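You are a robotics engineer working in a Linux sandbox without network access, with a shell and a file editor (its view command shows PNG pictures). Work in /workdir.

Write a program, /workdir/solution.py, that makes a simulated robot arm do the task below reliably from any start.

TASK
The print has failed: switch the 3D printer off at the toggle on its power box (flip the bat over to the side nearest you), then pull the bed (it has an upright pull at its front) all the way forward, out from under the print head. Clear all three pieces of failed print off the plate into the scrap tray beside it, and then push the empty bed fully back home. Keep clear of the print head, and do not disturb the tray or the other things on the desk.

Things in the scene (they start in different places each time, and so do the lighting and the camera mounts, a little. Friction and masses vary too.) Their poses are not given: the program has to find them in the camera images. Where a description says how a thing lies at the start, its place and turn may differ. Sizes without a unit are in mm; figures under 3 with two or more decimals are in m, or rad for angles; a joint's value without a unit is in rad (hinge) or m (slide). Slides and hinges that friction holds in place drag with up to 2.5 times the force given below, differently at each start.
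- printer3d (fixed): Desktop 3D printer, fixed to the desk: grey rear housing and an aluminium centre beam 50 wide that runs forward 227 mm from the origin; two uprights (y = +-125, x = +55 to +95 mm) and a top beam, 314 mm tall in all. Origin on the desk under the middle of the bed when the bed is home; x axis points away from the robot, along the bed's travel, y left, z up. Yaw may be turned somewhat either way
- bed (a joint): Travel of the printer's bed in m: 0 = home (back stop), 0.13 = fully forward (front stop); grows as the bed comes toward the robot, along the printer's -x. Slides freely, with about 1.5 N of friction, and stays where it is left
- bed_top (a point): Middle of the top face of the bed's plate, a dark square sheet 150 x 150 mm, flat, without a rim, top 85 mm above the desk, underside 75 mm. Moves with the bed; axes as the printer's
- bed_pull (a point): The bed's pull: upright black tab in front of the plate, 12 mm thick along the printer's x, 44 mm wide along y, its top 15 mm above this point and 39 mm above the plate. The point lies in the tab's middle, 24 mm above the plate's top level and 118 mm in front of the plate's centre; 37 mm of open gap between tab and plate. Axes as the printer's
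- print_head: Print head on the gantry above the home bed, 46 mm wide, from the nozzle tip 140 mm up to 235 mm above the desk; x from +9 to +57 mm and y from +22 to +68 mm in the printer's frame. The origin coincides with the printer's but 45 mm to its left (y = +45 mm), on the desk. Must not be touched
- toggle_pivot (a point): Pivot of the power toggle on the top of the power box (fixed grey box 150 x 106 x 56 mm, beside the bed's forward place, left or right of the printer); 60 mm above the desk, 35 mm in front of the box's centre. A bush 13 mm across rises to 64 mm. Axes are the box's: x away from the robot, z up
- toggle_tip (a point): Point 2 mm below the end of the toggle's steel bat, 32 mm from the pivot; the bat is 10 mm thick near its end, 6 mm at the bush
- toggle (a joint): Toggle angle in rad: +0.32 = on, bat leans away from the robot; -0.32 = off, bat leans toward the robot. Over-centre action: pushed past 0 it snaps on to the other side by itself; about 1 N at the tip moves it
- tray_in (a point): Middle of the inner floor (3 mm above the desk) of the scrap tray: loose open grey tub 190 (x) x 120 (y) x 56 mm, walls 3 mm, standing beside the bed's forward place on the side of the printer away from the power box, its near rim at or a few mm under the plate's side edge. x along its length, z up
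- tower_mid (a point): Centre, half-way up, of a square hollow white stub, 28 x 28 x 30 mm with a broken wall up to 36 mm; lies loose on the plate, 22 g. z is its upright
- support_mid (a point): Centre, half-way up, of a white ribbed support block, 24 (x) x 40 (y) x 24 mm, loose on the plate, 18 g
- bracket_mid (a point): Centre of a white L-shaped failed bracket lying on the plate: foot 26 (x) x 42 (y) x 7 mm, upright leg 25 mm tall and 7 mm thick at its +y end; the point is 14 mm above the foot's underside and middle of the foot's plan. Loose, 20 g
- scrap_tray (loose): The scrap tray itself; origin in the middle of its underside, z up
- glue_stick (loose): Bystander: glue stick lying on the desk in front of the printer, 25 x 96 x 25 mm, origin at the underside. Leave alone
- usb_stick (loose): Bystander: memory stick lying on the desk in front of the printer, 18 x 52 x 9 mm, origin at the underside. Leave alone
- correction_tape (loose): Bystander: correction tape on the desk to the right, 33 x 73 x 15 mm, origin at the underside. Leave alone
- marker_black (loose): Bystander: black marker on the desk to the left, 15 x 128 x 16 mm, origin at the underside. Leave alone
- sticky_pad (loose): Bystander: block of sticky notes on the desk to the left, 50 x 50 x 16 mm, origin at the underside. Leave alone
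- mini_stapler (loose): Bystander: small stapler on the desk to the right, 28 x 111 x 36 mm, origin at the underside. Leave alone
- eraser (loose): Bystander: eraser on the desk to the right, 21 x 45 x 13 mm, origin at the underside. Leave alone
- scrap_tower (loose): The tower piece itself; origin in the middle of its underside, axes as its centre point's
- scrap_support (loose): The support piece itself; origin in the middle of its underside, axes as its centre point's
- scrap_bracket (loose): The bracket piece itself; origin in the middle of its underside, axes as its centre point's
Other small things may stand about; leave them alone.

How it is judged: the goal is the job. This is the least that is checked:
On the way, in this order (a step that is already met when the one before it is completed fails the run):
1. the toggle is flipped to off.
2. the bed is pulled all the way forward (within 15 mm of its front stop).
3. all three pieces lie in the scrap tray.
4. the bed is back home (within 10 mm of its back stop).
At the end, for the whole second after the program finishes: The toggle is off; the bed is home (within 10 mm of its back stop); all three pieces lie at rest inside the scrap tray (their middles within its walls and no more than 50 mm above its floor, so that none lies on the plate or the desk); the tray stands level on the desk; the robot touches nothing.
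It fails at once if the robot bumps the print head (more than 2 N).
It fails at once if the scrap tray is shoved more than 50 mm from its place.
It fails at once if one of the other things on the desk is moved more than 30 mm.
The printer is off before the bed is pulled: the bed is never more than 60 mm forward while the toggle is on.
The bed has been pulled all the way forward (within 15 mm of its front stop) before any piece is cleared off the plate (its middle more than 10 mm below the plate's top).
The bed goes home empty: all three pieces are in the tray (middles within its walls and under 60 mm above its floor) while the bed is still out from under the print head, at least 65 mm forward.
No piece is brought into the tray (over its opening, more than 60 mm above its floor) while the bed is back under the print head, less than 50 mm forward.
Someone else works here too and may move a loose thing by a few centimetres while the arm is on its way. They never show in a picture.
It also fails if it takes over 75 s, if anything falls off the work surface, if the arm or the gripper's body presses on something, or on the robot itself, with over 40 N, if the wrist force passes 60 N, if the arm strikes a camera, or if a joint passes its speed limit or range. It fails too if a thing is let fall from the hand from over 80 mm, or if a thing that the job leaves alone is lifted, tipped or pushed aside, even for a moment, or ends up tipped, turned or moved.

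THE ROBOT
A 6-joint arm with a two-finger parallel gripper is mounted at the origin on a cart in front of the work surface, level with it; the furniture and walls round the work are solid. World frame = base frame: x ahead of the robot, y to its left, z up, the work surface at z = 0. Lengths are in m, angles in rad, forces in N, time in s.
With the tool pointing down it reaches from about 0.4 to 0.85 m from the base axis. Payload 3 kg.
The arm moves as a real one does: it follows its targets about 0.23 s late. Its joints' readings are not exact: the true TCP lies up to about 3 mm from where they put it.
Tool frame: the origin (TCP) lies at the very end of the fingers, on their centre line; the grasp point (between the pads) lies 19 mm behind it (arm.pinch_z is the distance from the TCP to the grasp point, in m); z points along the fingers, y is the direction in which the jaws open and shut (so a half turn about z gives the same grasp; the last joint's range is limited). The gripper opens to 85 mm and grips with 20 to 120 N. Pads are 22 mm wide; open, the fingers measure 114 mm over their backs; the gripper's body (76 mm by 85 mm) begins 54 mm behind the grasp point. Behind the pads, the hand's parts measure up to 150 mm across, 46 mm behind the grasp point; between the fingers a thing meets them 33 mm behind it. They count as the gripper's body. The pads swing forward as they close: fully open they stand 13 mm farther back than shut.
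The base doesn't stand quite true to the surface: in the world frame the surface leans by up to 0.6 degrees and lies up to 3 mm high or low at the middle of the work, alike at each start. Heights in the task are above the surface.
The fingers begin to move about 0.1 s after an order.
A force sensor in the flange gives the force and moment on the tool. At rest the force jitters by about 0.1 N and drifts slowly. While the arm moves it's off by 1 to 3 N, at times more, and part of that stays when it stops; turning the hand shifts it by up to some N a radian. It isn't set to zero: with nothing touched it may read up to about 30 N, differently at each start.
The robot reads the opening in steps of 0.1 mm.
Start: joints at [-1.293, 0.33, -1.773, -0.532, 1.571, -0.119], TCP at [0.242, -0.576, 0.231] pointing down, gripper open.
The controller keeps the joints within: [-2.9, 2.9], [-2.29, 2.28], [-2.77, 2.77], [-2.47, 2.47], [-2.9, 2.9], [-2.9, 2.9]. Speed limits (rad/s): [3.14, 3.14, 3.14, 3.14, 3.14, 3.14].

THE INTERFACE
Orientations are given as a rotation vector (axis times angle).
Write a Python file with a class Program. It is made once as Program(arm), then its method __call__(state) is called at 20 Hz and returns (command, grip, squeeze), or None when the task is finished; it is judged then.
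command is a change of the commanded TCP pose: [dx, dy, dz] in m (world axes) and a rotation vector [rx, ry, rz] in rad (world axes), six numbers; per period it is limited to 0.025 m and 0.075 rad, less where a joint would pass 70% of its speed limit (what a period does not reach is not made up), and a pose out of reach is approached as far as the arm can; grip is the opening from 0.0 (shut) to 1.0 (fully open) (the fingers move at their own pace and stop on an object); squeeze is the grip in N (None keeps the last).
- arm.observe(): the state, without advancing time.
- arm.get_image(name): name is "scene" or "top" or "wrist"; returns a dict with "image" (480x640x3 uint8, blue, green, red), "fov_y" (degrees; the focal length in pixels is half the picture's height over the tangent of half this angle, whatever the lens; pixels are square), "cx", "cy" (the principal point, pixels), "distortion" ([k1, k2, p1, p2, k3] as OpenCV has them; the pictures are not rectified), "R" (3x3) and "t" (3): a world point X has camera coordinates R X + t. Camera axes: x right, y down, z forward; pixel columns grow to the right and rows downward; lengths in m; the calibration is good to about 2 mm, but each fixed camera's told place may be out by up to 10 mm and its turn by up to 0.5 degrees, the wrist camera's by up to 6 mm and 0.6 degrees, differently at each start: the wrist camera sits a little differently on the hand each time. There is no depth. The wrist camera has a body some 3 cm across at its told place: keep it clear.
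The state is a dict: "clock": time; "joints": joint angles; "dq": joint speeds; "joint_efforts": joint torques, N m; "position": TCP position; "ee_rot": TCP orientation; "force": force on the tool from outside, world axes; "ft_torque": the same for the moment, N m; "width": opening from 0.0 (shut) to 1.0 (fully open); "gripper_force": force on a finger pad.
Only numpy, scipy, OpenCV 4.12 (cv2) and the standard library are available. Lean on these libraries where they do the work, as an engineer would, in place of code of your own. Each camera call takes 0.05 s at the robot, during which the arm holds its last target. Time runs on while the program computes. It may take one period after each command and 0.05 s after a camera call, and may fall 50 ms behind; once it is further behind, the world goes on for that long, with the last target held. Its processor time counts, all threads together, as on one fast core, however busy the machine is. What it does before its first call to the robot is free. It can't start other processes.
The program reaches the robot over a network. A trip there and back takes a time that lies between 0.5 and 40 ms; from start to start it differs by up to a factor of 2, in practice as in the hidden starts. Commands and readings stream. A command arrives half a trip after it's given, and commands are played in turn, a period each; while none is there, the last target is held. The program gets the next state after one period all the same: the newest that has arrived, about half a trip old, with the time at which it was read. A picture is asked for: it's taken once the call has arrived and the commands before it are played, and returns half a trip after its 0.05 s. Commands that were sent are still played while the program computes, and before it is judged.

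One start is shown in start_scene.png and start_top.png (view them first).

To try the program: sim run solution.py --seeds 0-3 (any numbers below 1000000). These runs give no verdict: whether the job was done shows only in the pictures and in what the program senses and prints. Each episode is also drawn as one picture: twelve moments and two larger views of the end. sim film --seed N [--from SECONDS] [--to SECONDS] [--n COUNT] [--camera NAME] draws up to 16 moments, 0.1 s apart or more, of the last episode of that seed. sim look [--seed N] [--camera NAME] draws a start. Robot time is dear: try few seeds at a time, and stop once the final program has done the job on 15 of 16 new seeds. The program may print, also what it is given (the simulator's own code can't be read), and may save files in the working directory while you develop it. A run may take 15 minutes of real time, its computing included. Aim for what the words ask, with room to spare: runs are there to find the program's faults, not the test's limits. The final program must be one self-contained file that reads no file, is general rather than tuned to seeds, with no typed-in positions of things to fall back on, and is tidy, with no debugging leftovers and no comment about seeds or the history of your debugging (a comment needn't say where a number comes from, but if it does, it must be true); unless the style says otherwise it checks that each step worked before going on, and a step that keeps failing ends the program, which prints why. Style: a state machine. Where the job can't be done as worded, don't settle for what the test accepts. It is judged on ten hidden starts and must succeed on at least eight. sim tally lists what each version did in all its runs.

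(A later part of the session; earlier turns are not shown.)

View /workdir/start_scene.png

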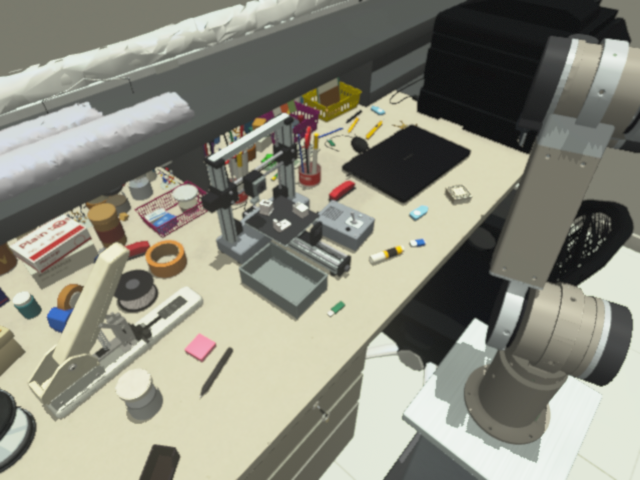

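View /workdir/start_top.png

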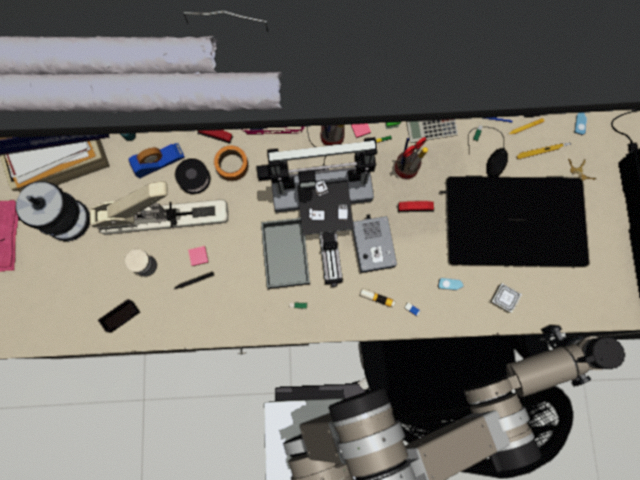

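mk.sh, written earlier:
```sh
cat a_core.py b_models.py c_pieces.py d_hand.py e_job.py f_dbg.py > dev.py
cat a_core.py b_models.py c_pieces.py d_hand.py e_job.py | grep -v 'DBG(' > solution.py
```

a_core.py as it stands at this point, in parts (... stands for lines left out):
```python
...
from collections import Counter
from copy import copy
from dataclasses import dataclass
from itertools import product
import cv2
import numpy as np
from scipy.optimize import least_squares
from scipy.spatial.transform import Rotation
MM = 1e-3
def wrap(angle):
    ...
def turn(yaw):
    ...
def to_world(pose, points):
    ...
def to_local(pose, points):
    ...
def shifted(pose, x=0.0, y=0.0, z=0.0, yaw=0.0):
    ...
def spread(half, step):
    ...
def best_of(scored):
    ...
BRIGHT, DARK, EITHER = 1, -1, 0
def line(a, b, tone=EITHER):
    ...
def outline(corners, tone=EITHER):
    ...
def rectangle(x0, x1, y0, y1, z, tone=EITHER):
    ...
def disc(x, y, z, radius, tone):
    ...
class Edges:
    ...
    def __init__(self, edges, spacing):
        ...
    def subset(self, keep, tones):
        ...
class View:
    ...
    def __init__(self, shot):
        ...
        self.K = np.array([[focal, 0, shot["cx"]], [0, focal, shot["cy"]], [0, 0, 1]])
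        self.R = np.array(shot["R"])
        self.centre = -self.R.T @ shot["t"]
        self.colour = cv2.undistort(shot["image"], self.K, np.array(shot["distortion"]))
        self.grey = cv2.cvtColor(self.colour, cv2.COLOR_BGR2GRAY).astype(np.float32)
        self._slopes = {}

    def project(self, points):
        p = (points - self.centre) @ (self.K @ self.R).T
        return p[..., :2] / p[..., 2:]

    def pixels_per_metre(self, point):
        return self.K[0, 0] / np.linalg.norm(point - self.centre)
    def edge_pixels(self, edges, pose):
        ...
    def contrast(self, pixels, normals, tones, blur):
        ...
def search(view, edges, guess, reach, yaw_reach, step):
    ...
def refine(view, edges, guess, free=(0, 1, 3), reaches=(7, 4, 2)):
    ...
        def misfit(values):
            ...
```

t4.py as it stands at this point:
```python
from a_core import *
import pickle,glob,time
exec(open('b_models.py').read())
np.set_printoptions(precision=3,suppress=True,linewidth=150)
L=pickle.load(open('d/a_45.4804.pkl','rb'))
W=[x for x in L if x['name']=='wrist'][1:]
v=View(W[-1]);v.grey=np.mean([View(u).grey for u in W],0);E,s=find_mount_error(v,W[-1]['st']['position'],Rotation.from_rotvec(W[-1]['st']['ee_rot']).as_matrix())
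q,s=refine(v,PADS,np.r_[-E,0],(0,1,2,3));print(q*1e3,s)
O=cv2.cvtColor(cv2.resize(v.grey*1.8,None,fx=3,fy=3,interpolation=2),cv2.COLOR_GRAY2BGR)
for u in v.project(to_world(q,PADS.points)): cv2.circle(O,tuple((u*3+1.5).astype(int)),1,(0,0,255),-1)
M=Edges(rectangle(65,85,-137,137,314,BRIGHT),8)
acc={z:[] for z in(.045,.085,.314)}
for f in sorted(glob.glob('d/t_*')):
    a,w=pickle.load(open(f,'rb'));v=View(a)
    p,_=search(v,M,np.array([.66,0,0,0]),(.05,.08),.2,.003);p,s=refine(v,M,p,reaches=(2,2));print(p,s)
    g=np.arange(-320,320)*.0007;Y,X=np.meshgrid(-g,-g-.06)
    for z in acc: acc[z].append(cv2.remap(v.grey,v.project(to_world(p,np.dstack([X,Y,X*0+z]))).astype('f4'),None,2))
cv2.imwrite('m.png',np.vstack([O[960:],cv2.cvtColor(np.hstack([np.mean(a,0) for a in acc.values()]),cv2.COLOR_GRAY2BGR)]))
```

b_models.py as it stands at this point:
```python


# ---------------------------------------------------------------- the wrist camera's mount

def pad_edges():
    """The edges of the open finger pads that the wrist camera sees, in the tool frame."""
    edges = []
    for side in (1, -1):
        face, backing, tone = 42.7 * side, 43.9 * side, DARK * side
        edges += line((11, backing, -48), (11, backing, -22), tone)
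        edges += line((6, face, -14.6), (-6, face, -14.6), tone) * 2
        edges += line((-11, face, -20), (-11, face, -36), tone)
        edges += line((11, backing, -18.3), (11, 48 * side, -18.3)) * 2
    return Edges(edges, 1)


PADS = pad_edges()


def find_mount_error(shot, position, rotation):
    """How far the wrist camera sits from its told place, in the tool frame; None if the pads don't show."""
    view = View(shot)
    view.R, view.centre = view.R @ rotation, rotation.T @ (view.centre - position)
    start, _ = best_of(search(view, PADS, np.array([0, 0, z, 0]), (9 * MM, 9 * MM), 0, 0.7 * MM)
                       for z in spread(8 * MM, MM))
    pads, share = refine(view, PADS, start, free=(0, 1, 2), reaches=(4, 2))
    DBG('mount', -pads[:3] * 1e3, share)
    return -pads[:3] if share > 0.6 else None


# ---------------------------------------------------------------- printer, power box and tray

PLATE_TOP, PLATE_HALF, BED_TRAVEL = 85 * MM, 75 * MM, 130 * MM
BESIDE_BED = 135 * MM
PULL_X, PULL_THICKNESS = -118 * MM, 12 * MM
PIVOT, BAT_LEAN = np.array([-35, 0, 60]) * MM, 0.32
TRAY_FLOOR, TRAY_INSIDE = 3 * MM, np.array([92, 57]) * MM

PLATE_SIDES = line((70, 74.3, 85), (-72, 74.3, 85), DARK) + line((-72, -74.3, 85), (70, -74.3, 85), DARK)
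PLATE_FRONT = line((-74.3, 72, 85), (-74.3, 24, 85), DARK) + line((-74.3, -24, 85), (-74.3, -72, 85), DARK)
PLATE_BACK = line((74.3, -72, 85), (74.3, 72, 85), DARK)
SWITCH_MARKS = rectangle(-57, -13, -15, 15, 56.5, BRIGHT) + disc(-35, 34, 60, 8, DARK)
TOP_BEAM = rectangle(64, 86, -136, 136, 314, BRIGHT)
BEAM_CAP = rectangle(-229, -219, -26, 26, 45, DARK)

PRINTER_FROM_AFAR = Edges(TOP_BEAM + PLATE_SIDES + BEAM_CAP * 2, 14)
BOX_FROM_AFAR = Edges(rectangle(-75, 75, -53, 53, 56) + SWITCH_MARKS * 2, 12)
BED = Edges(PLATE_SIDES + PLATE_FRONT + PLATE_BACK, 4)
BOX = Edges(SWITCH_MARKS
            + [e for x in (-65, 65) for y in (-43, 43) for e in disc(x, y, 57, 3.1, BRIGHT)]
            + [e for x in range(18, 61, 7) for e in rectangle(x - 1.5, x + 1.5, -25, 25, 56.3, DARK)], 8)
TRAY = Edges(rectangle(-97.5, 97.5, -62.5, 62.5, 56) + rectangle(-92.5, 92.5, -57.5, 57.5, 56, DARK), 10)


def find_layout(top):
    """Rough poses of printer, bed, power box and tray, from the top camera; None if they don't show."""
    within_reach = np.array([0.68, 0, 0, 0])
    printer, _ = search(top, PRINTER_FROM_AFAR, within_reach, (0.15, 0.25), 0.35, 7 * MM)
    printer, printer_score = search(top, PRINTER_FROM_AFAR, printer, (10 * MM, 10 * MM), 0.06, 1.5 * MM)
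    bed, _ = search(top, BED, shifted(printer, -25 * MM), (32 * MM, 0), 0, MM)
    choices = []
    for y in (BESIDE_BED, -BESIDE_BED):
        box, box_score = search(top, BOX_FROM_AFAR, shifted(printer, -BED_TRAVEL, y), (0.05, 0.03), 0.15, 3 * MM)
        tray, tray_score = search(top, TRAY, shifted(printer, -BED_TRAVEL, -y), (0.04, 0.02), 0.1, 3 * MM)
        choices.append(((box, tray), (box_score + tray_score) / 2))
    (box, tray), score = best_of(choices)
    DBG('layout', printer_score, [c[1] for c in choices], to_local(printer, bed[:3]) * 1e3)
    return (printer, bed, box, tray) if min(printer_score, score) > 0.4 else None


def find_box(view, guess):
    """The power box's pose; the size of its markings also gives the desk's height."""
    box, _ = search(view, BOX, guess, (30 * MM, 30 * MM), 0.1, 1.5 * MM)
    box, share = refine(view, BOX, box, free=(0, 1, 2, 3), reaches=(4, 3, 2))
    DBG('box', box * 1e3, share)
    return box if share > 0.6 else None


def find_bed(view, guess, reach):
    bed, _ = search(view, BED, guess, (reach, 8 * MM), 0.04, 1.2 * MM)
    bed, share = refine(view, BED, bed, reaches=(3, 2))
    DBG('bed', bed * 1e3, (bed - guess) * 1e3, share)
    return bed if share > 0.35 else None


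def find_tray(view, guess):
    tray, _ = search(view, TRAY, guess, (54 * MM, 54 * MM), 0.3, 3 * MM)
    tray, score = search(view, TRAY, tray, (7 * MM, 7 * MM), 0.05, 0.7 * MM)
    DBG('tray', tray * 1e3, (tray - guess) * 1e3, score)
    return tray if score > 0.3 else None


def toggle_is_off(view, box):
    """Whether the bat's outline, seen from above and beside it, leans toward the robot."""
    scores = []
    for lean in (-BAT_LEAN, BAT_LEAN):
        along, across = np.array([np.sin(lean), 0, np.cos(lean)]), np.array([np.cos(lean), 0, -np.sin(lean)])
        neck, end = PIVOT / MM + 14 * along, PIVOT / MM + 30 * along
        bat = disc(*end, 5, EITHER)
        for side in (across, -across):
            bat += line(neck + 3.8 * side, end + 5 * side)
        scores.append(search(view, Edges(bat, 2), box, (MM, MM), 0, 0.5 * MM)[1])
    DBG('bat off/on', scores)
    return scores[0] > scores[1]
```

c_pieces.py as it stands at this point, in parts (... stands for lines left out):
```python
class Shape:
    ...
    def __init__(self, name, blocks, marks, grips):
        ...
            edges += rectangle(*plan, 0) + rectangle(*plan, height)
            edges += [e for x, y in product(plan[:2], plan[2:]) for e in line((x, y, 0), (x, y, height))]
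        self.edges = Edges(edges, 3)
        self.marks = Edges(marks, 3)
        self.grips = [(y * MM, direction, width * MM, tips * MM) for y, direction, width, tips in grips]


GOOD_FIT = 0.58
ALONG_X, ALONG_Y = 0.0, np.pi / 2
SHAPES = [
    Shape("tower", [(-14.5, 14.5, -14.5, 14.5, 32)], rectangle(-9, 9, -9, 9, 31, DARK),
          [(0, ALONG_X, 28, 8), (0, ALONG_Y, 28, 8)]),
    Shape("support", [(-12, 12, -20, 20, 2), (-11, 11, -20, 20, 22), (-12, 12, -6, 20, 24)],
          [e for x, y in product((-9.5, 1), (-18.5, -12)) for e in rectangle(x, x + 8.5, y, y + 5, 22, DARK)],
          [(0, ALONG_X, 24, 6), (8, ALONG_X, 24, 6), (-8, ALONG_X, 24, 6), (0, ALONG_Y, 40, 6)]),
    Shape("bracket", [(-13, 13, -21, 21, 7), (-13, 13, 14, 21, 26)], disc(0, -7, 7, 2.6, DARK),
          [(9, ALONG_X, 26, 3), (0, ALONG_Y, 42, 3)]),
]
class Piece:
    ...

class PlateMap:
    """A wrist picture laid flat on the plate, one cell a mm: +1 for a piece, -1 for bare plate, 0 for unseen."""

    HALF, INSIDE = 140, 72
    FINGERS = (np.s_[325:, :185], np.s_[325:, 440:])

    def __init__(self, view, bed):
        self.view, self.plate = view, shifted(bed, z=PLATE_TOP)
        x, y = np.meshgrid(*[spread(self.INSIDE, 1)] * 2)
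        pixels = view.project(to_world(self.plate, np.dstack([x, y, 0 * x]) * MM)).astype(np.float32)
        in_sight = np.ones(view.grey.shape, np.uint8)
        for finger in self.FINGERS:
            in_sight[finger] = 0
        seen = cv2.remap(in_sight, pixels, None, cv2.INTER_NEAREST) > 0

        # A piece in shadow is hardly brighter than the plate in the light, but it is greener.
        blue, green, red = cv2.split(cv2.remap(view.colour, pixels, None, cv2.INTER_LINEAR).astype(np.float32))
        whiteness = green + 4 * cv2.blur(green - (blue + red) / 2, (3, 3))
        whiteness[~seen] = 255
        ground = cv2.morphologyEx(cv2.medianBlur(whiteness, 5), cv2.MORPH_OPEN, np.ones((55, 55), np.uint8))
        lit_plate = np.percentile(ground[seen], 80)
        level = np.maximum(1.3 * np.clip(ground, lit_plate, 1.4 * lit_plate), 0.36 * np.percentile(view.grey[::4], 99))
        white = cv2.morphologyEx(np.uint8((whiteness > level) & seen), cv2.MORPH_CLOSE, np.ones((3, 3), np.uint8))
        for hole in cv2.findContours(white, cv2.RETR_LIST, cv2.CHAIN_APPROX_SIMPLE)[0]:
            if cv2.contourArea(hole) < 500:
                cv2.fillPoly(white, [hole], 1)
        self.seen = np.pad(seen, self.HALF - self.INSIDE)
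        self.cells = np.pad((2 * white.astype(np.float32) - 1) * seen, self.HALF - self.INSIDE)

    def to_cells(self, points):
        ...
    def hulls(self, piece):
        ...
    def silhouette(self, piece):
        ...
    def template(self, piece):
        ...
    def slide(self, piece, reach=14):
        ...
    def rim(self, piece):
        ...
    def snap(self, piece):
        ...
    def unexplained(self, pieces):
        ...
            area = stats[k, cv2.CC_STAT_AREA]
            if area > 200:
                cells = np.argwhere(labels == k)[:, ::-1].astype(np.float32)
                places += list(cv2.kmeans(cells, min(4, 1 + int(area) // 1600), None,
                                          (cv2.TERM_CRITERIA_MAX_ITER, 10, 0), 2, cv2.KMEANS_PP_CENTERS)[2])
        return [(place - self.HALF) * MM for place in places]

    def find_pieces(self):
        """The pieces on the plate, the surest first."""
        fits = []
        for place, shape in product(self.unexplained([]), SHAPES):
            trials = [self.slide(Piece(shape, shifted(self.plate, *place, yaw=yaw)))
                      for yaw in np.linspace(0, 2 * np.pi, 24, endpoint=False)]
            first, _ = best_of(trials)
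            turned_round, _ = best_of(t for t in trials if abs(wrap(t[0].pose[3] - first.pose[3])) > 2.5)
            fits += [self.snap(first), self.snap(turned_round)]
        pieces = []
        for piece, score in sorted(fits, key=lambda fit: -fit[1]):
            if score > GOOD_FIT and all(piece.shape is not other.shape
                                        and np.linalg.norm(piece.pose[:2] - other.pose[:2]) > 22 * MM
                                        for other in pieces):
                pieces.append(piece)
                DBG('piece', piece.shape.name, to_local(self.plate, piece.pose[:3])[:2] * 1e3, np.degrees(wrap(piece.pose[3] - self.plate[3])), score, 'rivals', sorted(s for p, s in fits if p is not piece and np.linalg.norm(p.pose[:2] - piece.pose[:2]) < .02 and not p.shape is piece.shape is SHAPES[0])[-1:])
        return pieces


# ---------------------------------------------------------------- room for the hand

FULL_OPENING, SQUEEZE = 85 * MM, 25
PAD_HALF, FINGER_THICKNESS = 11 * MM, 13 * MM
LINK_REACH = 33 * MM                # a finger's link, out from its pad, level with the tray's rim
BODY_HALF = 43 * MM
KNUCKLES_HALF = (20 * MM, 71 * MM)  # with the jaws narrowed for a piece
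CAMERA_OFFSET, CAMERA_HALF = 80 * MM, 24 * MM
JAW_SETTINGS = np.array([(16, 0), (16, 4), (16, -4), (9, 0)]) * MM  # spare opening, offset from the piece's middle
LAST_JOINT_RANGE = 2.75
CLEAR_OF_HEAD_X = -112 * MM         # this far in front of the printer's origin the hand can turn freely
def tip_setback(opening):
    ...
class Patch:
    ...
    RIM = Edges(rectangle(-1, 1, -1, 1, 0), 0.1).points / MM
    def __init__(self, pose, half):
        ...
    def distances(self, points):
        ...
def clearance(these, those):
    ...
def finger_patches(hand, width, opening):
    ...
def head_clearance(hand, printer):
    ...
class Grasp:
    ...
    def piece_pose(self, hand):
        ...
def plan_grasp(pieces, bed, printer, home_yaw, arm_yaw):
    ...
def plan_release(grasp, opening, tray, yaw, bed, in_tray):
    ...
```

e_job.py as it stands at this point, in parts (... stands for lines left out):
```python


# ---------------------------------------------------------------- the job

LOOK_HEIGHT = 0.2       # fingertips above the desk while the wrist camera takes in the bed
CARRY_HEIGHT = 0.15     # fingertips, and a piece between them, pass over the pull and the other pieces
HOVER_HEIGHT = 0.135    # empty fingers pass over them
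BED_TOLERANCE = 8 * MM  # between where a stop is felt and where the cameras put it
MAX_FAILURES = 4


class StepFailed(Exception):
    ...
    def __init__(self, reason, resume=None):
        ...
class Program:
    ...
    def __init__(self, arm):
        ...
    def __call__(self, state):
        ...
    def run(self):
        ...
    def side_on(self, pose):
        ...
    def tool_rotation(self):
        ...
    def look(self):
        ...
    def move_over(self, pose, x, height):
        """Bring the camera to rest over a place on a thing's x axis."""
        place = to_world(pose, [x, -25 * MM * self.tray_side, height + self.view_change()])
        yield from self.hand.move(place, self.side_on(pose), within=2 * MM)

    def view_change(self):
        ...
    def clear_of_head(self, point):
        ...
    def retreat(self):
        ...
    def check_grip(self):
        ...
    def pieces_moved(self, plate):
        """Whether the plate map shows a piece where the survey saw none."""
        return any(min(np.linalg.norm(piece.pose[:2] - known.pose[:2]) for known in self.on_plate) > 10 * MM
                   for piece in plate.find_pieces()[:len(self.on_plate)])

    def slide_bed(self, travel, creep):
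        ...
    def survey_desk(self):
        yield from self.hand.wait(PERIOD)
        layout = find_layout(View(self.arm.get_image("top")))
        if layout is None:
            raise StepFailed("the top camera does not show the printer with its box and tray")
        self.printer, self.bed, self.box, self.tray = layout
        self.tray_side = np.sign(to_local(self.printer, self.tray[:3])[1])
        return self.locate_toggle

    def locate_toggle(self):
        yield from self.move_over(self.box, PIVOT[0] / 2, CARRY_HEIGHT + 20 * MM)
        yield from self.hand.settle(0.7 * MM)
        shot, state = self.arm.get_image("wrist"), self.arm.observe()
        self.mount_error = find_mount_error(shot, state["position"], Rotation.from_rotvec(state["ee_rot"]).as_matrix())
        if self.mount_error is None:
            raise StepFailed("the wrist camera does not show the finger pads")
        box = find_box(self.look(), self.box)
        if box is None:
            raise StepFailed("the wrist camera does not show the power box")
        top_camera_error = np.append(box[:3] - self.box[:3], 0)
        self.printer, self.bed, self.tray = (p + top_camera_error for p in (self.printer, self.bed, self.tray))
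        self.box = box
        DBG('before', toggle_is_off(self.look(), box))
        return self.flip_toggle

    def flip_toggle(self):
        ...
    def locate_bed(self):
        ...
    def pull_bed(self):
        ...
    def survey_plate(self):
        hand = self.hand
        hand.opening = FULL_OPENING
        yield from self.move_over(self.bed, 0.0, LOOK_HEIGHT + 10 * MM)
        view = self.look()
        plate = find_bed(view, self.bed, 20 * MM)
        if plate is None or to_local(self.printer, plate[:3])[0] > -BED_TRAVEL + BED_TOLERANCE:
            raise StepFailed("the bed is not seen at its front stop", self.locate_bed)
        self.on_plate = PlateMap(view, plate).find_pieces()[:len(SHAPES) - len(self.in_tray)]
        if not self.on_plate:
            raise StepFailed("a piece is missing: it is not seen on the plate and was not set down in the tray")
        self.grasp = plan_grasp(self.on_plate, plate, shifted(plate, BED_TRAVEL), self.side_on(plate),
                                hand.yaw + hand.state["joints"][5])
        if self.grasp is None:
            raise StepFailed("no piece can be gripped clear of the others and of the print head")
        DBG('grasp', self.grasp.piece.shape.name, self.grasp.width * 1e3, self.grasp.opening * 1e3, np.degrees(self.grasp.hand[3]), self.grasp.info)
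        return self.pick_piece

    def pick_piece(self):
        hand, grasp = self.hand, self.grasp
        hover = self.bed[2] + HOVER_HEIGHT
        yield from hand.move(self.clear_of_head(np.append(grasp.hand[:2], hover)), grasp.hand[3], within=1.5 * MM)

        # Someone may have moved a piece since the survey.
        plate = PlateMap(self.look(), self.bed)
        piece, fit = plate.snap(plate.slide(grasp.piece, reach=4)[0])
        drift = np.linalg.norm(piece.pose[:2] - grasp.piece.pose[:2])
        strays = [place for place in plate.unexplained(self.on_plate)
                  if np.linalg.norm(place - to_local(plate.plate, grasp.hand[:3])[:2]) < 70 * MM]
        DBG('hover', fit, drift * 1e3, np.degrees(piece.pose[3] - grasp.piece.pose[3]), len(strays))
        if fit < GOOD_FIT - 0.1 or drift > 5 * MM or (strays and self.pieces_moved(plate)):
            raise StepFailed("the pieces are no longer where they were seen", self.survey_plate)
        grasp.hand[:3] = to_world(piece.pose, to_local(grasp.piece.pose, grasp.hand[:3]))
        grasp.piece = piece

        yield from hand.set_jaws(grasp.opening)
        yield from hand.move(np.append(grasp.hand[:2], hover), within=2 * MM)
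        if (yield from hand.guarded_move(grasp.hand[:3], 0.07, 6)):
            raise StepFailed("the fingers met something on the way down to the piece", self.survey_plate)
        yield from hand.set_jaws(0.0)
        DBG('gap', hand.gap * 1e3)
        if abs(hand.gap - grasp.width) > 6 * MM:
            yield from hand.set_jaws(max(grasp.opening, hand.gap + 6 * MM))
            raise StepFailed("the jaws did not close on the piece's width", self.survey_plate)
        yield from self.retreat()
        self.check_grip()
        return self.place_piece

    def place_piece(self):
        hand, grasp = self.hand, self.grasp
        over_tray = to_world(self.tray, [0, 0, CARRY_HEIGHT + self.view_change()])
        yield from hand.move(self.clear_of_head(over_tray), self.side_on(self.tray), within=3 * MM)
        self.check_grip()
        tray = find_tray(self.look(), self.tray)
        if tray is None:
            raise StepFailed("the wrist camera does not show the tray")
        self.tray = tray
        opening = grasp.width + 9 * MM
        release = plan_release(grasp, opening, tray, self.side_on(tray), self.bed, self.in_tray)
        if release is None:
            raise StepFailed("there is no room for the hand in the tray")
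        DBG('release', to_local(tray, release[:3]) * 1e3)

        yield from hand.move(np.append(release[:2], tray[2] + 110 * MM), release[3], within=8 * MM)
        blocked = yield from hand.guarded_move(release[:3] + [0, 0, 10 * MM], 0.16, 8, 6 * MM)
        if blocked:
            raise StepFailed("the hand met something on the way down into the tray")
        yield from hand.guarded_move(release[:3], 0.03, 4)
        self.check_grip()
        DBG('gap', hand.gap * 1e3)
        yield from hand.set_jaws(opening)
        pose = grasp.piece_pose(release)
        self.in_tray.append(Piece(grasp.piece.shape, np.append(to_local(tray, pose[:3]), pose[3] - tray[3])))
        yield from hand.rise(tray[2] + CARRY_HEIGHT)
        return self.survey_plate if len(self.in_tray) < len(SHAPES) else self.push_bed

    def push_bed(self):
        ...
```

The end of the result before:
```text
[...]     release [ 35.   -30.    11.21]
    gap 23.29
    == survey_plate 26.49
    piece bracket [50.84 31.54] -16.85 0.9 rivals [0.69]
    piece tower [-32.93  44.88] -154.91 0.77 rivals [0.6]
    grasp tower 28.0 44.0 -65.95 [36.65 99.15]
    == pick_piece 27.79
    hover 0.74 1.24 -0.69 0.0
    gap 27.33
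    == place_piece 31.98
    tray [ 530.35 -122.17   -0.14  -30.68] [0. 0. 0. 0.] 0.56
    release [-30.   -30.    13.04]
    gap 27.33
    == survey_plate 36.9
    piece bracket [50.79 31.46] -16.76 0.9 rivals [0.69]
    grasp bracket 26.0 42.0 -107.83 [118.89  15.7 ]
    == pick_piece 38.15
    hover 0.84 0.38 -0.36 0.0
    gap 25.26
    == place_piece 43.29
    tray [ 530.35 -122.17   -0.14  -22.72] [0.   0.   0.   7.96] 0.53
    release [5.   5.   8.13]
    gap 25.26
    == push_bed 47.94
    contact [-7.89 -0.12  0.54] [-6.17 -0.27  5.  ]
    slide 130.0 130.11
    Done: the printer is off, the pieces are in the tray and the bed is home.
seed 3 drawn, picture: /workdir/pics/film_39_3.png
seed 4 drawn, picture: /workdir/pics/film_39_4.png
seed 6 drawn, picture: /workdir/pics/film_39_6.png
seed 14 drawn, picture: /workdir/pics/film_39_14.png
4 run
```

```bash
cd /workdir; grep -A18 "^seed 6: " o.txt | grep -E "bed|layout"; cat > t9.py <<'E'
from dev import *
o=[]
for k,who in (('550272','locate_bed'),('555787','place_piece'),('555787','pick_piece'),('574009','locate_bed')):
    x=[x for x in load(k)[0] if x['who']==who][0];v=vw(x);O=cv2.resize(v.colour,None,fx=1.5,fy=1.5,interpolation=2)
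    e,q=(TRAY,find_tray(v,x['tray'])) if 'place' in who else (BED,find_bed(v,x['bed'],.025))
    for u in v.project(to_world(q,e.points)): cv2.circle(O,tuple((u*1.5+.25).round().astype(int)),1,(0,0,255),-1)
    if 'pick' in who: O[:281,:281]=(PlateMap(v,x['bed']).cells*127+128)[...,None]
    o.append(O)
cv2.imwrite('m.png',np.vstack([np.hstack(o[k:k+2]) for k in (0,2)]))
E
python3 t9.py
```

View /workdir/m.png

```text
    layout 0.76 [0.59 0.33] [-32.   0.   0.]
    == locate_bed 8.03
    bed [617.93  60.48   0.19 104.32] [ -2.17   0.58   0.   -13.09] 0.62
    == pull_bed 9.19
bed [617.93  60.48   0.19 104.32] [ -2.17   0.58   0.   -13.09] 0.62
tray [502.03 -77.33   0.2   22.72] [5.83 7.73 0.   0.  ] 0.39
bed [508.14  49.17   0.2   20.68] [-0.47 -0.18  0.    2.52] 0.9
bed [662.38   8.86  -0.14 -19.94] [ 2.93 -4.07  0.    2.79] 0.95
```

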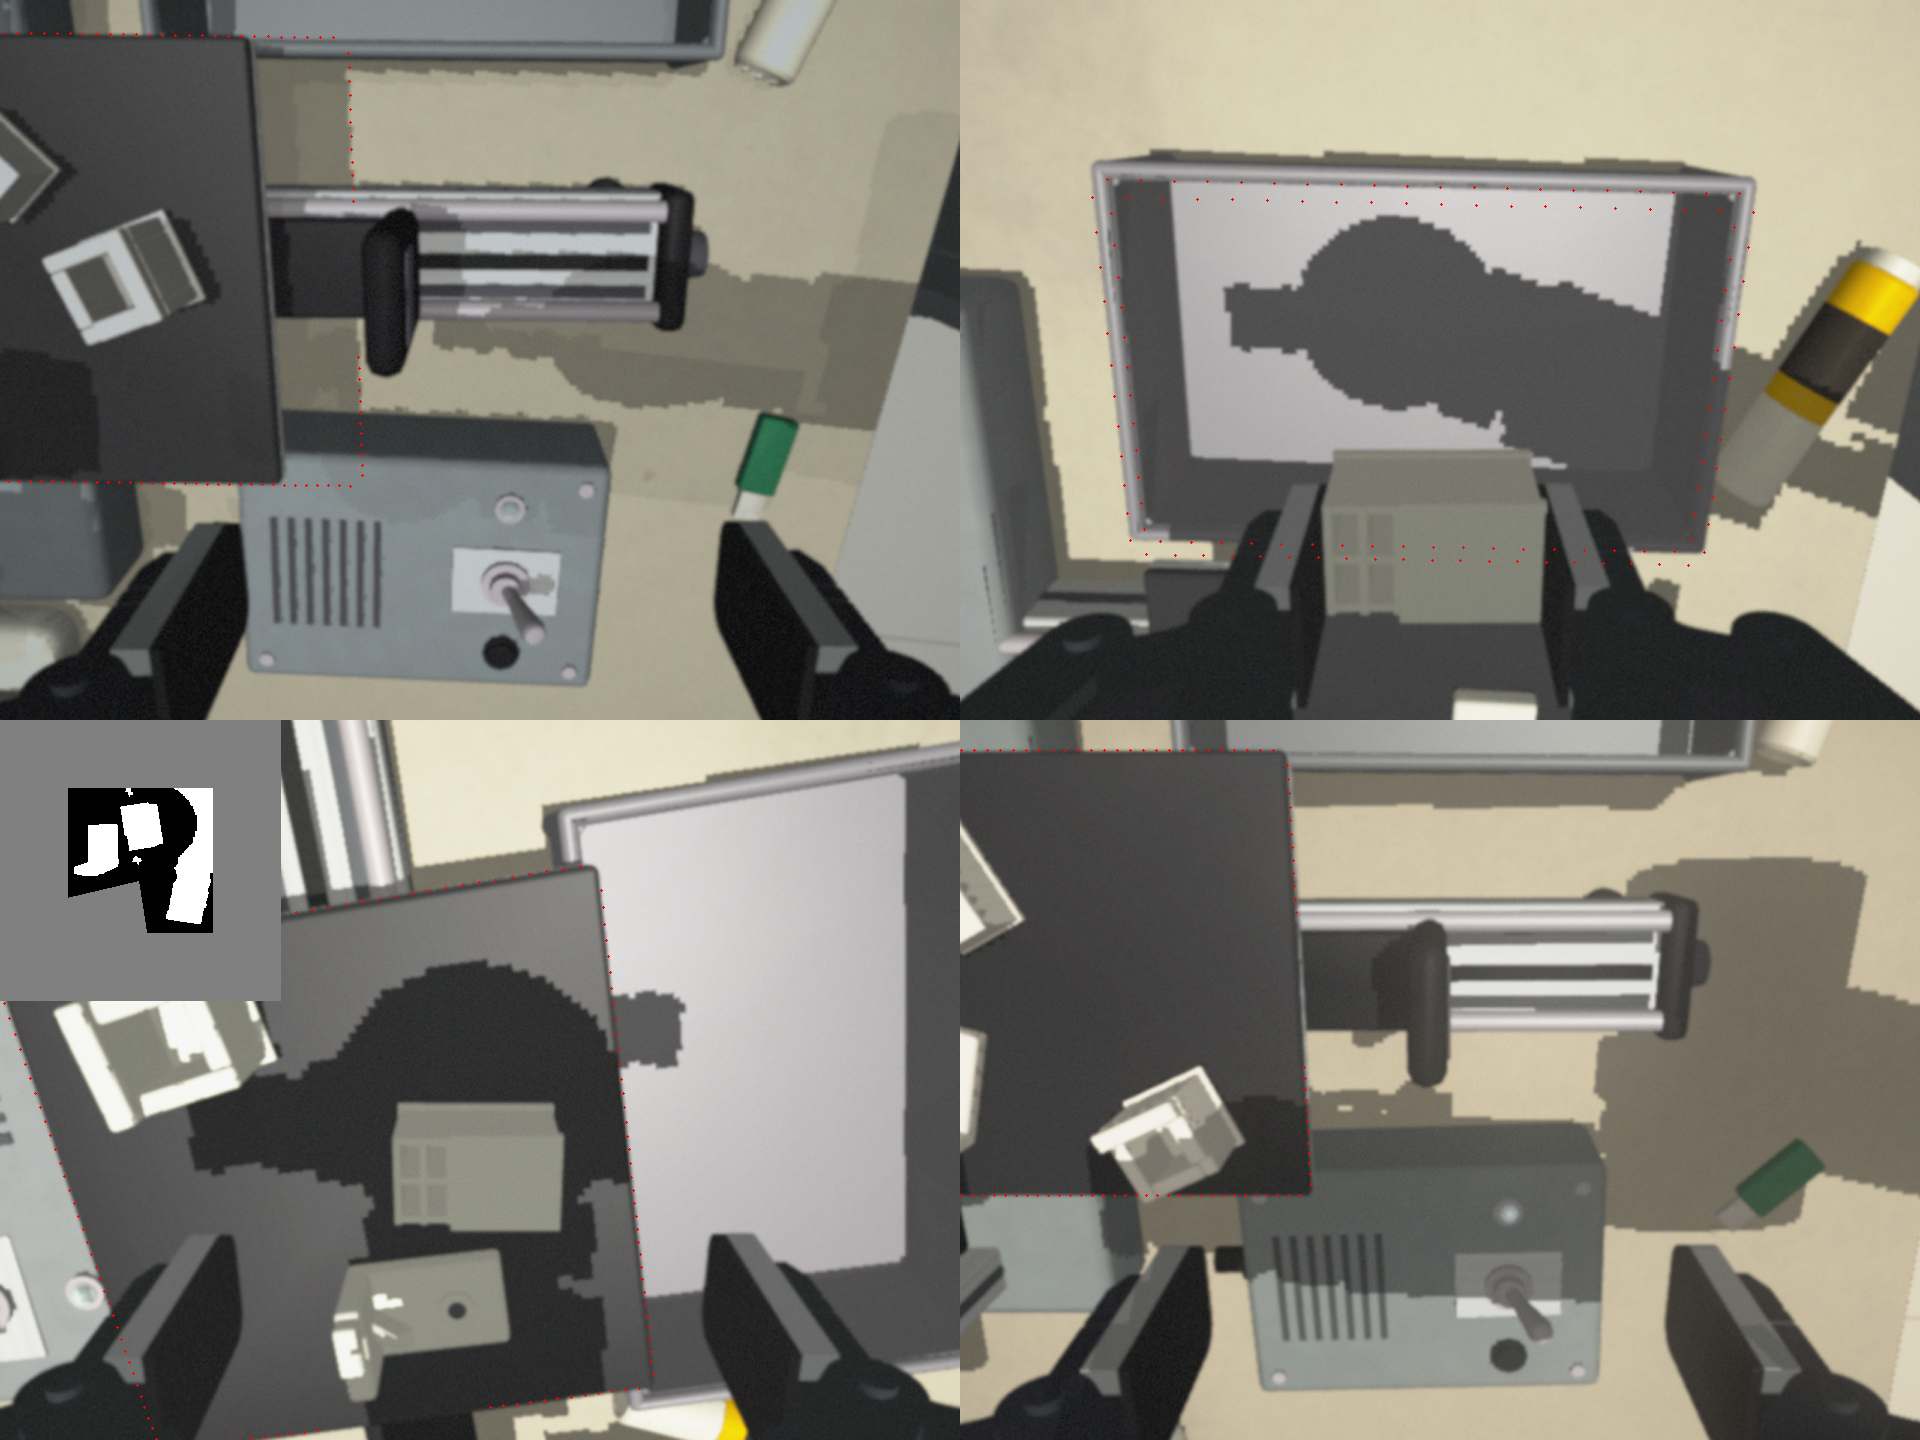

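```bash
cd /workdir; cat > t10.py <<'E'
from dev import *
import dev,glob
dev.DBG=lambda *a:0
o=[]
for f in sorted(glob.glob('d/f_*')):
    k=f[4:10];L=load(k)[0]
    for who in ('locate_bed','place_piece'):
        xs=[x for x in L if x['who']==who] or L[9:10] or L[-1:]
        v=vw(xs[0]);b,g,r=cv2.split(cv2.blur(v.colour.astype('f4'),(3,3)));c=(r+g-2*b)/(r+g+2*b+40)
        lo,hi=np.percentile(c,(20,85));o.append(cv2.resize(np.clip((c-lo)/(hi-lo)*200,0,255).astype('u1'),(480,360)))
    for x in [x for x in L if x['who'] in('survey_plate','pick_piece')][:2]:
        v=vw(x);m=PlateMap(v,find_bed(v,x['bed'],.01));P=m.find_pieces();S=np.max([m.silhouette(p) for p in P],0)
        X,Y=np.meshgrid(*[spread(140,1)]*2);px=v.project(to_world(m.plate,np.dstack([X,Y,0*X])*MM)).astype('f4')
        b,g,r=cv2.split(cv2.remap(v.colour,px,None,1).astype('f4'));t=cv2.blur(g-(b+r)/2,(3,3))/cv2.blur(g+1,(3,3))*100
        A=(cv2.erode(S,np.ones((5,5)))>0)&m.seen&(g<170);B=(cv2.dilate(S,np.ones((9,9)))==0)&m.seen
        DBG(k,'piece',*([np.percentile(t[A],(5,50)),np.percentile(g[A],5)] if A.any() else []),'plate',np.median(t[B]),'lit',np.percentile(t[B&(g>np.percentile(g[B],80))],(50,95)),np.percentile(g[B],98),'false',(m.cells[B]>0).mean())
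cv2.imwrite('m.png',np.vstack([np.hstack(o[k:k+4]) for k in range(0,len(o),4)]))
E
python3 t10.py
```

View /workdir/m.png

```text
537472 piece [5.7  6.19] 127.6 plate 0.83 lit [2.64 3.8 ] 90.0 false 0.0
537472 piece [5.05 5.52] 139.0 plate -0.58 lit [0.06 1.29] 90.0 false 0.01
555787 piece [3.61 4.44] 121.0 plate 0.25 lit [0.61 1.32] 109.0 false 0.0
555787 piece [3.44 4.56] 129.0 plate 0.21 lit [0.44 1.09] 131.0 false 0.14
562773 piece [1.91 2.91] 88.0 plate -0.24 lit [-0.06  0.92] 91.0 false 0.0
562773 piece [1.96 2.9 ] 88.0 plate -0.23 lit [0.   0.91] 91.0 false 0.0
567332 piece [2.93 3.89] 98.0 plate -0.58 lit [-0.45  0.33] 95.0 false 0.0
567332 piece [3.05 3.92] 100.0 plate -0.6 lit [-0.53  0.35] 95.0 false 0.0
572744 piece [0.66 1.14] 109.0 plate -0.43 lit [-0.52  0.43] 94.0 false 0.0
572744 piece [0.61 1.09] 112.0 plate -0.6 lit [-0.43  0.47] 106.0 false 0.01
574009 piece [1.87 2.26] 133.0 plate 0.19 lit [0.1 1.1] 115.0 false 0.0
574009 piece [1.88 2.25] 125.0 plate -0.59 lit [-0.4  0.9] 84.0 false 0.03
575202 piece [2.91 3.42] 137.0 plate -0.49 lit [-0.34  1.18] 81.0 false 0.0
575202 piece [2.77 3.4 ] 129.0 plate -0.4 lit [-0.11  1.11] 98.0 false 0.0
```

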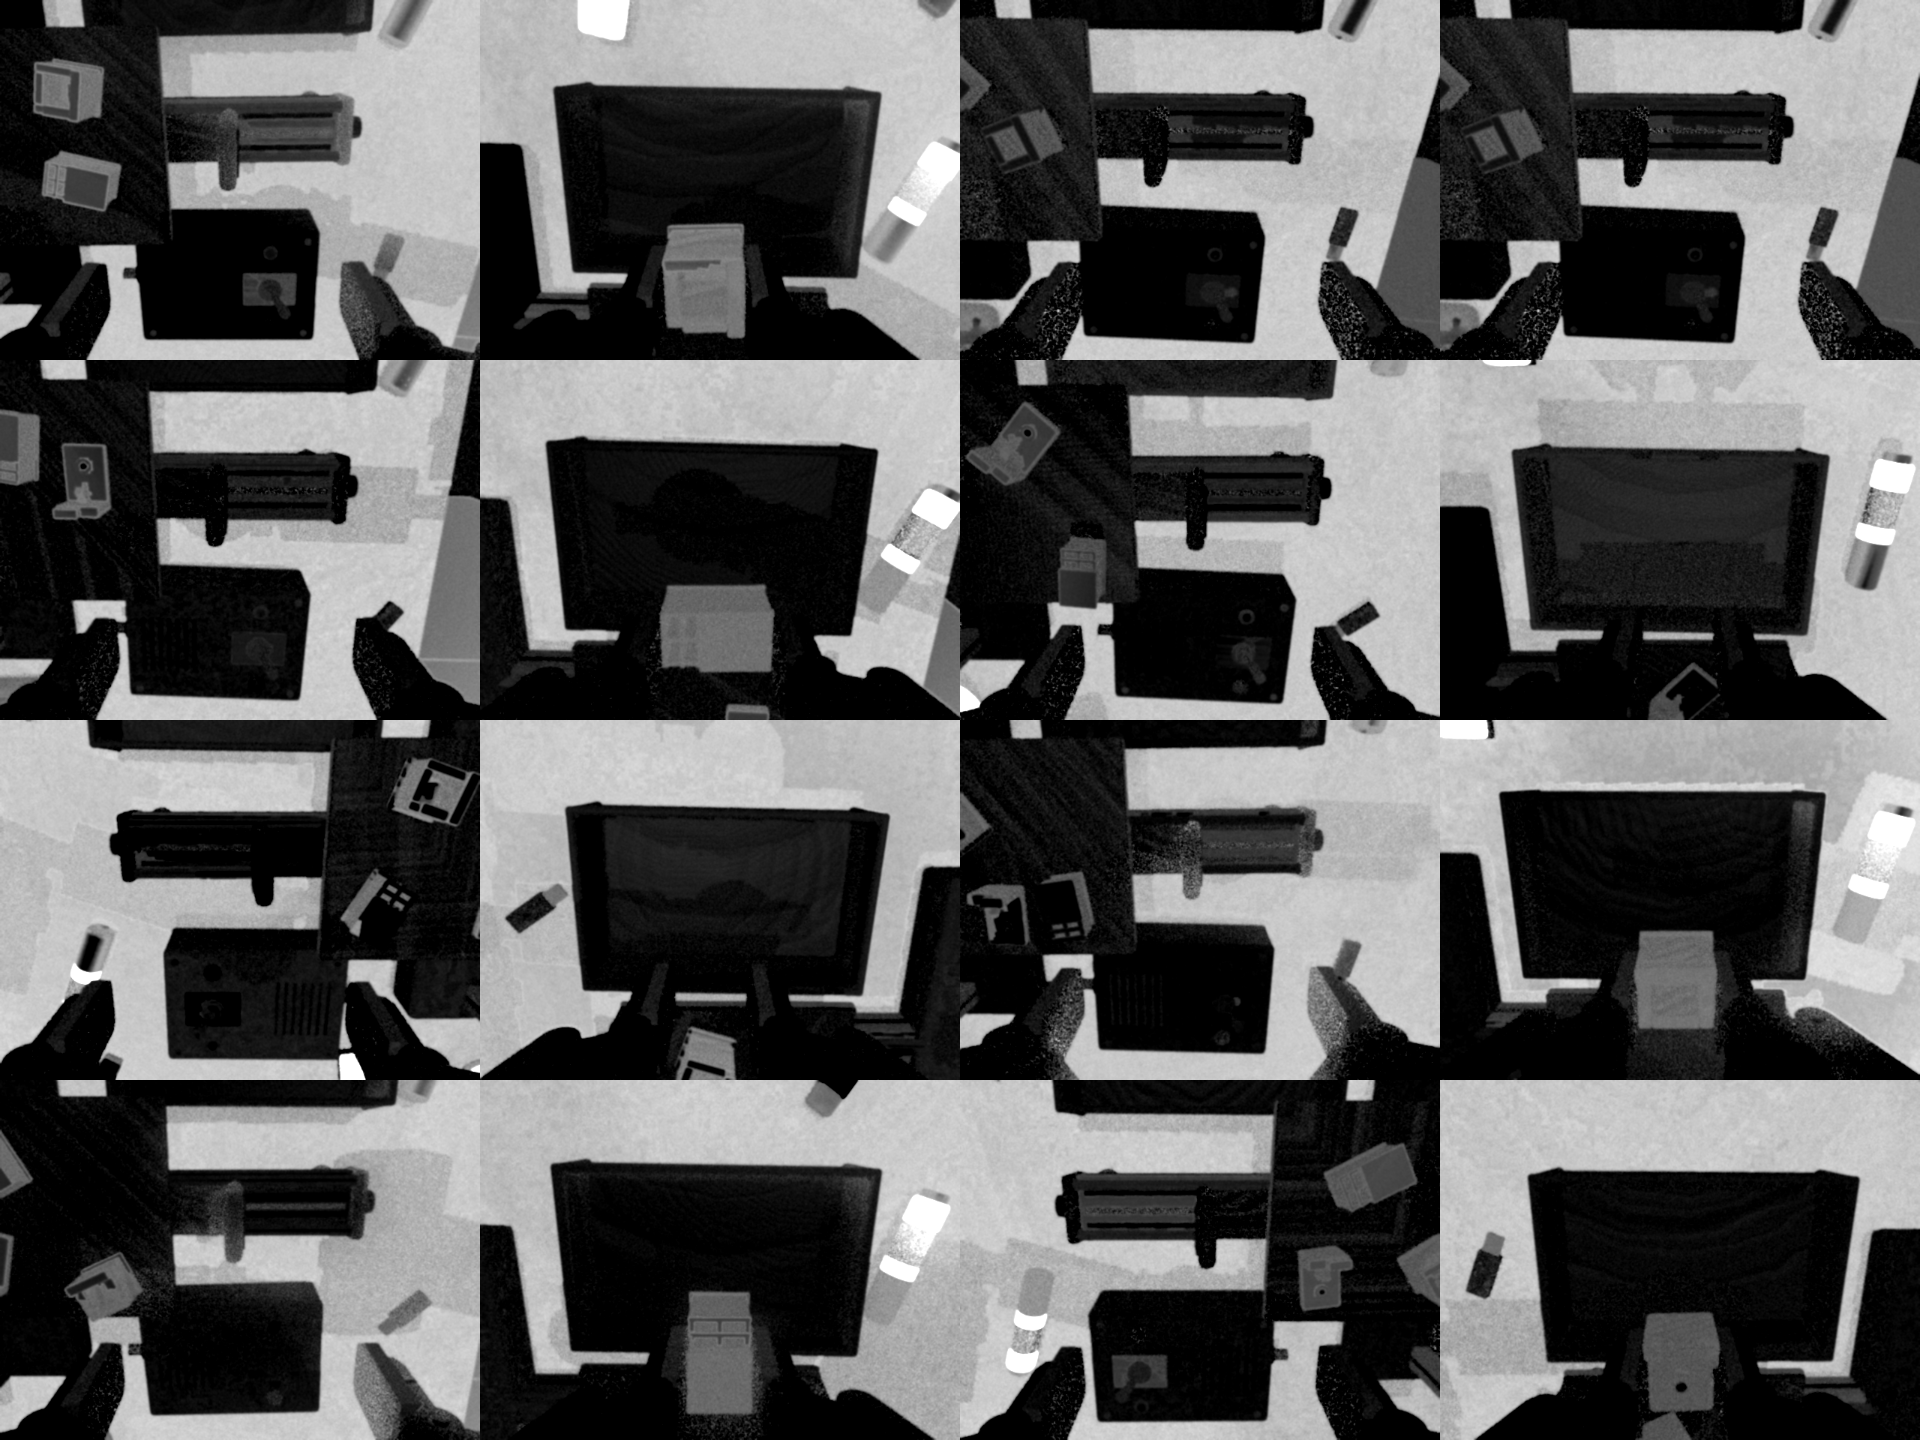

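```bash
cd /workdir; python3 - <<'E'
def rep(a,b):
    global s
    assert a in s,a
    s=s.replace(a,b)
s=open('a_core.py').read()
rep('''    def project(''','''    def against_desk(self, shading):
        """This view with the desk, known by its yellow tint in light and shadow alike, an even white.

        Other things keep the share `shading` of their brightness.
        """
        blue, green, red = cv2.split(cv2.blur(self.colour.astype(np.float32), (3, 3)))
        tint = (red + green - 2 * blue) / (red + green + 2 * blue + 40)
        neutral, yellow = np.percentile(tint[::4, ::4], (20, 92))
        desk = np.clip(((tint - neutral) / (yellow - neutral) - 0.45) / 0.3, 0, 1).astype(np.float32)
        view = copy(self)
        view.grey, view._slopes = 255 * desk + (1 - desk) * (shading * self.grey + (1 - shading) * 100), {}
        return view

    def project(''')
open('a_core.py','w').write(s)
s=open('b_models.py').read()
rep("    bed, _ = search(top, BED, shifted(printer, -25 * MM), (32 * MM, 0), 0, MM)\n","")
rep(", to_local(printer, bed[:3]) * 1e3)",")");rep("(printer, bed, box, tray)","(printer, box, tray)");rep("printer, bed, power","printer, power")
rep("search(top, TRAY,","search(top, TRAY_FROM_AFAR,")
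a=s.index("TRAY = Edges");b=s.index("\n",a)
s=s[:a]+"TRAY = Edges(rectangle(-97.5, 97.5, -62.5, 62.5, 56, DARK), 8)"+s[b:]
rep("BED = Edges(PLATE_SIDES + PLATE_FRONT + PLATE_BACK, 4)","""TRAY_FROM_AFAR = Edges(rectangle(-97.5, 97.5, -62.5, 62.5, 56) + rectangle(-92.5, 92.5, -57.5, 57.5, 56, DARK), 10)
PLATE = Edges(PLATE_SIDES + PLATE_FRONT + PLATE_BACK, 4)
BED = Edges(PLATE_SIDES + PLATE_FRONT + PLATE_BACK + rectangle(-124, -112, -22, 22, 120, DARK), 4)""")
a=s.index("def find_bed");b=s.index("def toggle_is_off")
s=s[:a]+'''def find_bed(view, guess):
    bed, score = search(view.against_desk(shading=1), BED, guess, (55 * MM, 9 * MM), 0.04, 1.2 * MM)
    bed, share = refine(view, PLATE, bed, reaches=(5, 3, 2))
    DBG('bed', (bed - guess) * 1e3, score, share)
    return bed if min(score, share) > 0.4 else None


def find_tray(view, guess):
    view = view.against_desk(shading=0)
    tray, _ = search(view, TRAY, guess, (60 * MM, 60 * MM), 0.35, 3 * MM)
    tray, score = search(view, TRAY, tray, (5 * MM, 5 * MM), 0.04, MM)
    DBG('tray', tray * 1e3, (tray - guess) * 1e3, score)
    return tray if score > 0.35 else None


'''+s[b:]
open('b_models.py','w').write(s)
s=open('c_pieces.py').read()
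rep("def __init__(self, view, bed):","def __init__(self, view, bed, strictness=1.0):")
rep("        white = cv2.morphologyEx(np.uint8((whiteness > level) & seen), cv2","        white = np.uint8((whiteness > strictness * level) & seen)\n        white = cv2.morphologyEx(white, cv2")
rep('''    def find_pieces(self):
        """The pieces on the plate, the surest first."""''','''    def fit_pieces(self):
        """The pieces on the plate with their scores, the surest first."""''')
rep("for other in pieces):\n                pieces.append(piece)","for other, _ in pieces):\n                pieces.append((piece, score))")
rep('''# ---------------------------------------------------------------- room''','''def find_pieces(view, bed, count):
    """Up to `count` pieces on the plate. Glare or deep shadow may call for another limit of what is white."""
    attempts = []
    for strictness in (1.0, 1.25, 0.85):
        fits = PlateMap(view, bed, strictness).fit_pieces()[:count]
        attempts.append(([piece for piece, _ in fits], sum(score for _, score in fits)))
        if len(fits) == count and fits[-1][1] > SURE_FIT:
            break
    return best_of(attempts)[0]


# ---------------------------------------------------------------- room''')
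rep("GOOD_FIT = 0.58","GOOD_FIT, SURE_FIT = 0.55, 0.68")
open('c_pieces.py','w').write(s)
s=open('e_job.py').read()
rep("self.printer, self.bed, self.box, self.tray = layout","self.printer, self.box, self.tray = layout")
rep('''        self.printer, self.bed, self.tray = (p + top_camera_error for p in (self.printer, self.bed, self.tray))
        self.box = box
''','''        self.printer, self.box, self.tray = self.printer + top_camera_error, box, self.tray + top_camera_error
        self.bed = shifted(self.printer, -10 * MM)  # the bed starts near home
''')
for n in (25,20,15): rep(f"self.bed, {n} * MM)","self.bed)")
rep("PlateMap(view, plate).find_pieces()[:len(SHAPES) - len(self.in_tray)]","find_pieces(view, plate, len(SHAPES) - len(self.in_tray))")
rep("for piece in plate.find_pieces()[:len(self.on_plate)])","for piece, score in plate.fit_pieces() if score > SURE_FIT)")
rep("plate.snap(plate.slide(grasp.piece, reach=4)[0])","best_of(plate.snap(start) for start in (grasp.piece, plate.slide(grasp.piece, reach=4)[0]))")
rep("GOOD_FIT - 0.1","GOOD_FIT")
rep("[0, 0, CARRY_HEIGHT + self.view_change()]","[0, -25 * MM * self.tray_side, CARRY_HEIGHT + self.view_change()]")
s=s.replace("-25 * MM * self.tray_side","-LOOK_OFFSET * self.tray_side")
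rep("CARRY_HEIGHT = ","LOOK_OFFSET = 25 * MM   # the TCP stands this far to the side of what the camera looks at\nCARRY_HEIGHT = ")
open('e_job.py','w').write(s)
E
sh mk.sh; python3 -c "
from dev import *
import glob
for f in sorted(glob.glob('d/f_*')):
    L=load(f[4:10])[0];print(f)
    for x in L:
        if x['who'] in('locate_bed','push_bed'): find_bed(vw(x),shifted(x['printer'],-.01))
        if x['who']=='survey_plate' and x['nin']==1: find_bed(vw(x),x['bed'])
        if x['who']=='place_piece': find_tray(vw(x),x['tray'])
"
```

```text
d/f_537472.bin
bed [-7.23  3.32  0.   13.27] 0.45 0.91
tray [ 573.99 -162.69   -0.7   106.81] [ -3.26   1.59   0.   -21.98] 0.74
bed [-0.37 -0.16  0.    1.23] 0.67 0.87
tray [ 573.96 -162.09   -0.7   112.87] [-0.11  0.99  0.    0.  ] 0.77
tray [ 573.96 -162.09   -0.7   112.87] [-0.11  0.99  0.    0.  ] 0.77
bed [ 8.5   0.83  0.   -0.36] 0.44 0.92
d/f_550272.bin
bed [ 4.83  1.1   0.   -7.75] 0.33 0.86
d/f_555787.bin
bed [-2.64  1.52  0.   -4.58] 0.44 0.99
tray [502.16 -82.93   0.2   22.72] [5.95 2.14 0.   0.  ] 0.74
bed [-0.02 -0.1   0.    1.01] 0.78 0.92
tray [502.17 -83.33   0.2   22.72] [ 0.14 -6.    0.    0.  ] 0.82
tray [502.17 -83.03   0.2   25.76] [-0.01  1.    0.   10.99] 0.79
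bed [ 8.81  0.09  0.   -0.91] 0.43 0.96
d/f_562773.bin
bed [-5.41  0.65  0.    2.05] 0.4 0.84
bed [ 7.25 -0.56  0.    1.5 ] 0.4 0.79
d/f_567332.bin
bed [6.73 1.09 0.   0.78] 0.47 0.88
bed [ 8.84  0.58  0.   -0.75] 0.43 0.88
d/f_572744.bin
bed [-5.08  1.93  0.    9.51] 0.47 0.9
tray [ 543.15 -163.38   -0.9   -95.06] [ 9.63 -4.04  0.   10.99] 0.82
bed [-0.23 -0.08  0.    0.99] 0.8 0.98
tray [ 542.78 -163.22   -0.9   -95.82] [0.1 1.  0.  0. ] 0.76
tray [ 542.78 -163.22   -0.9   -95.82] [0.1 1.  0.  0. ] 0.82
bed [ 8.73 -1.    0.    0.61] 0.43 0.94
d/f_574009.bin
bed [-0.08 -4.    0.    2.88] 0.5 0.95
tray [ 530.37 -121.17   -0.14  -33.71] [  3.02   0.93   0.   -10.99] 0.78
bed [-0.27 -0.26  0.    1.78] 0.71 0.93
tray [ 530.38 -121.17   -0.14  -30.68] [0.03 1.   0.   0.  ] 0.77
tray [ 530.38 -121.17   -0.14  -30.68] [0.03 1.   0.   0.  ] 0.77
bed [ 8.68 -0.2   0.    0.01] 0.49 0.99
d/f_575202.bin
bed [6.18 1.38 0.   0.08] 0.47 0.99
tray [535.91 122.36  -1.82  83.7 ] [  8.25  -2.23   0.   -10.99] 0.55
bed [-2.86 -0.34  0.   -2.94] 0.82 0.86
tray [535.62 121.23  -1.82  75.74] [ -0.09   1.     0.   -10.99] 0.52
tray [536.24 120.98  -1.82  86.73] [1.99 0.17 0.   0.  ] 0.52
bed [ 6.68  0.5   0.   -0.32] 0.49 0.94
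```

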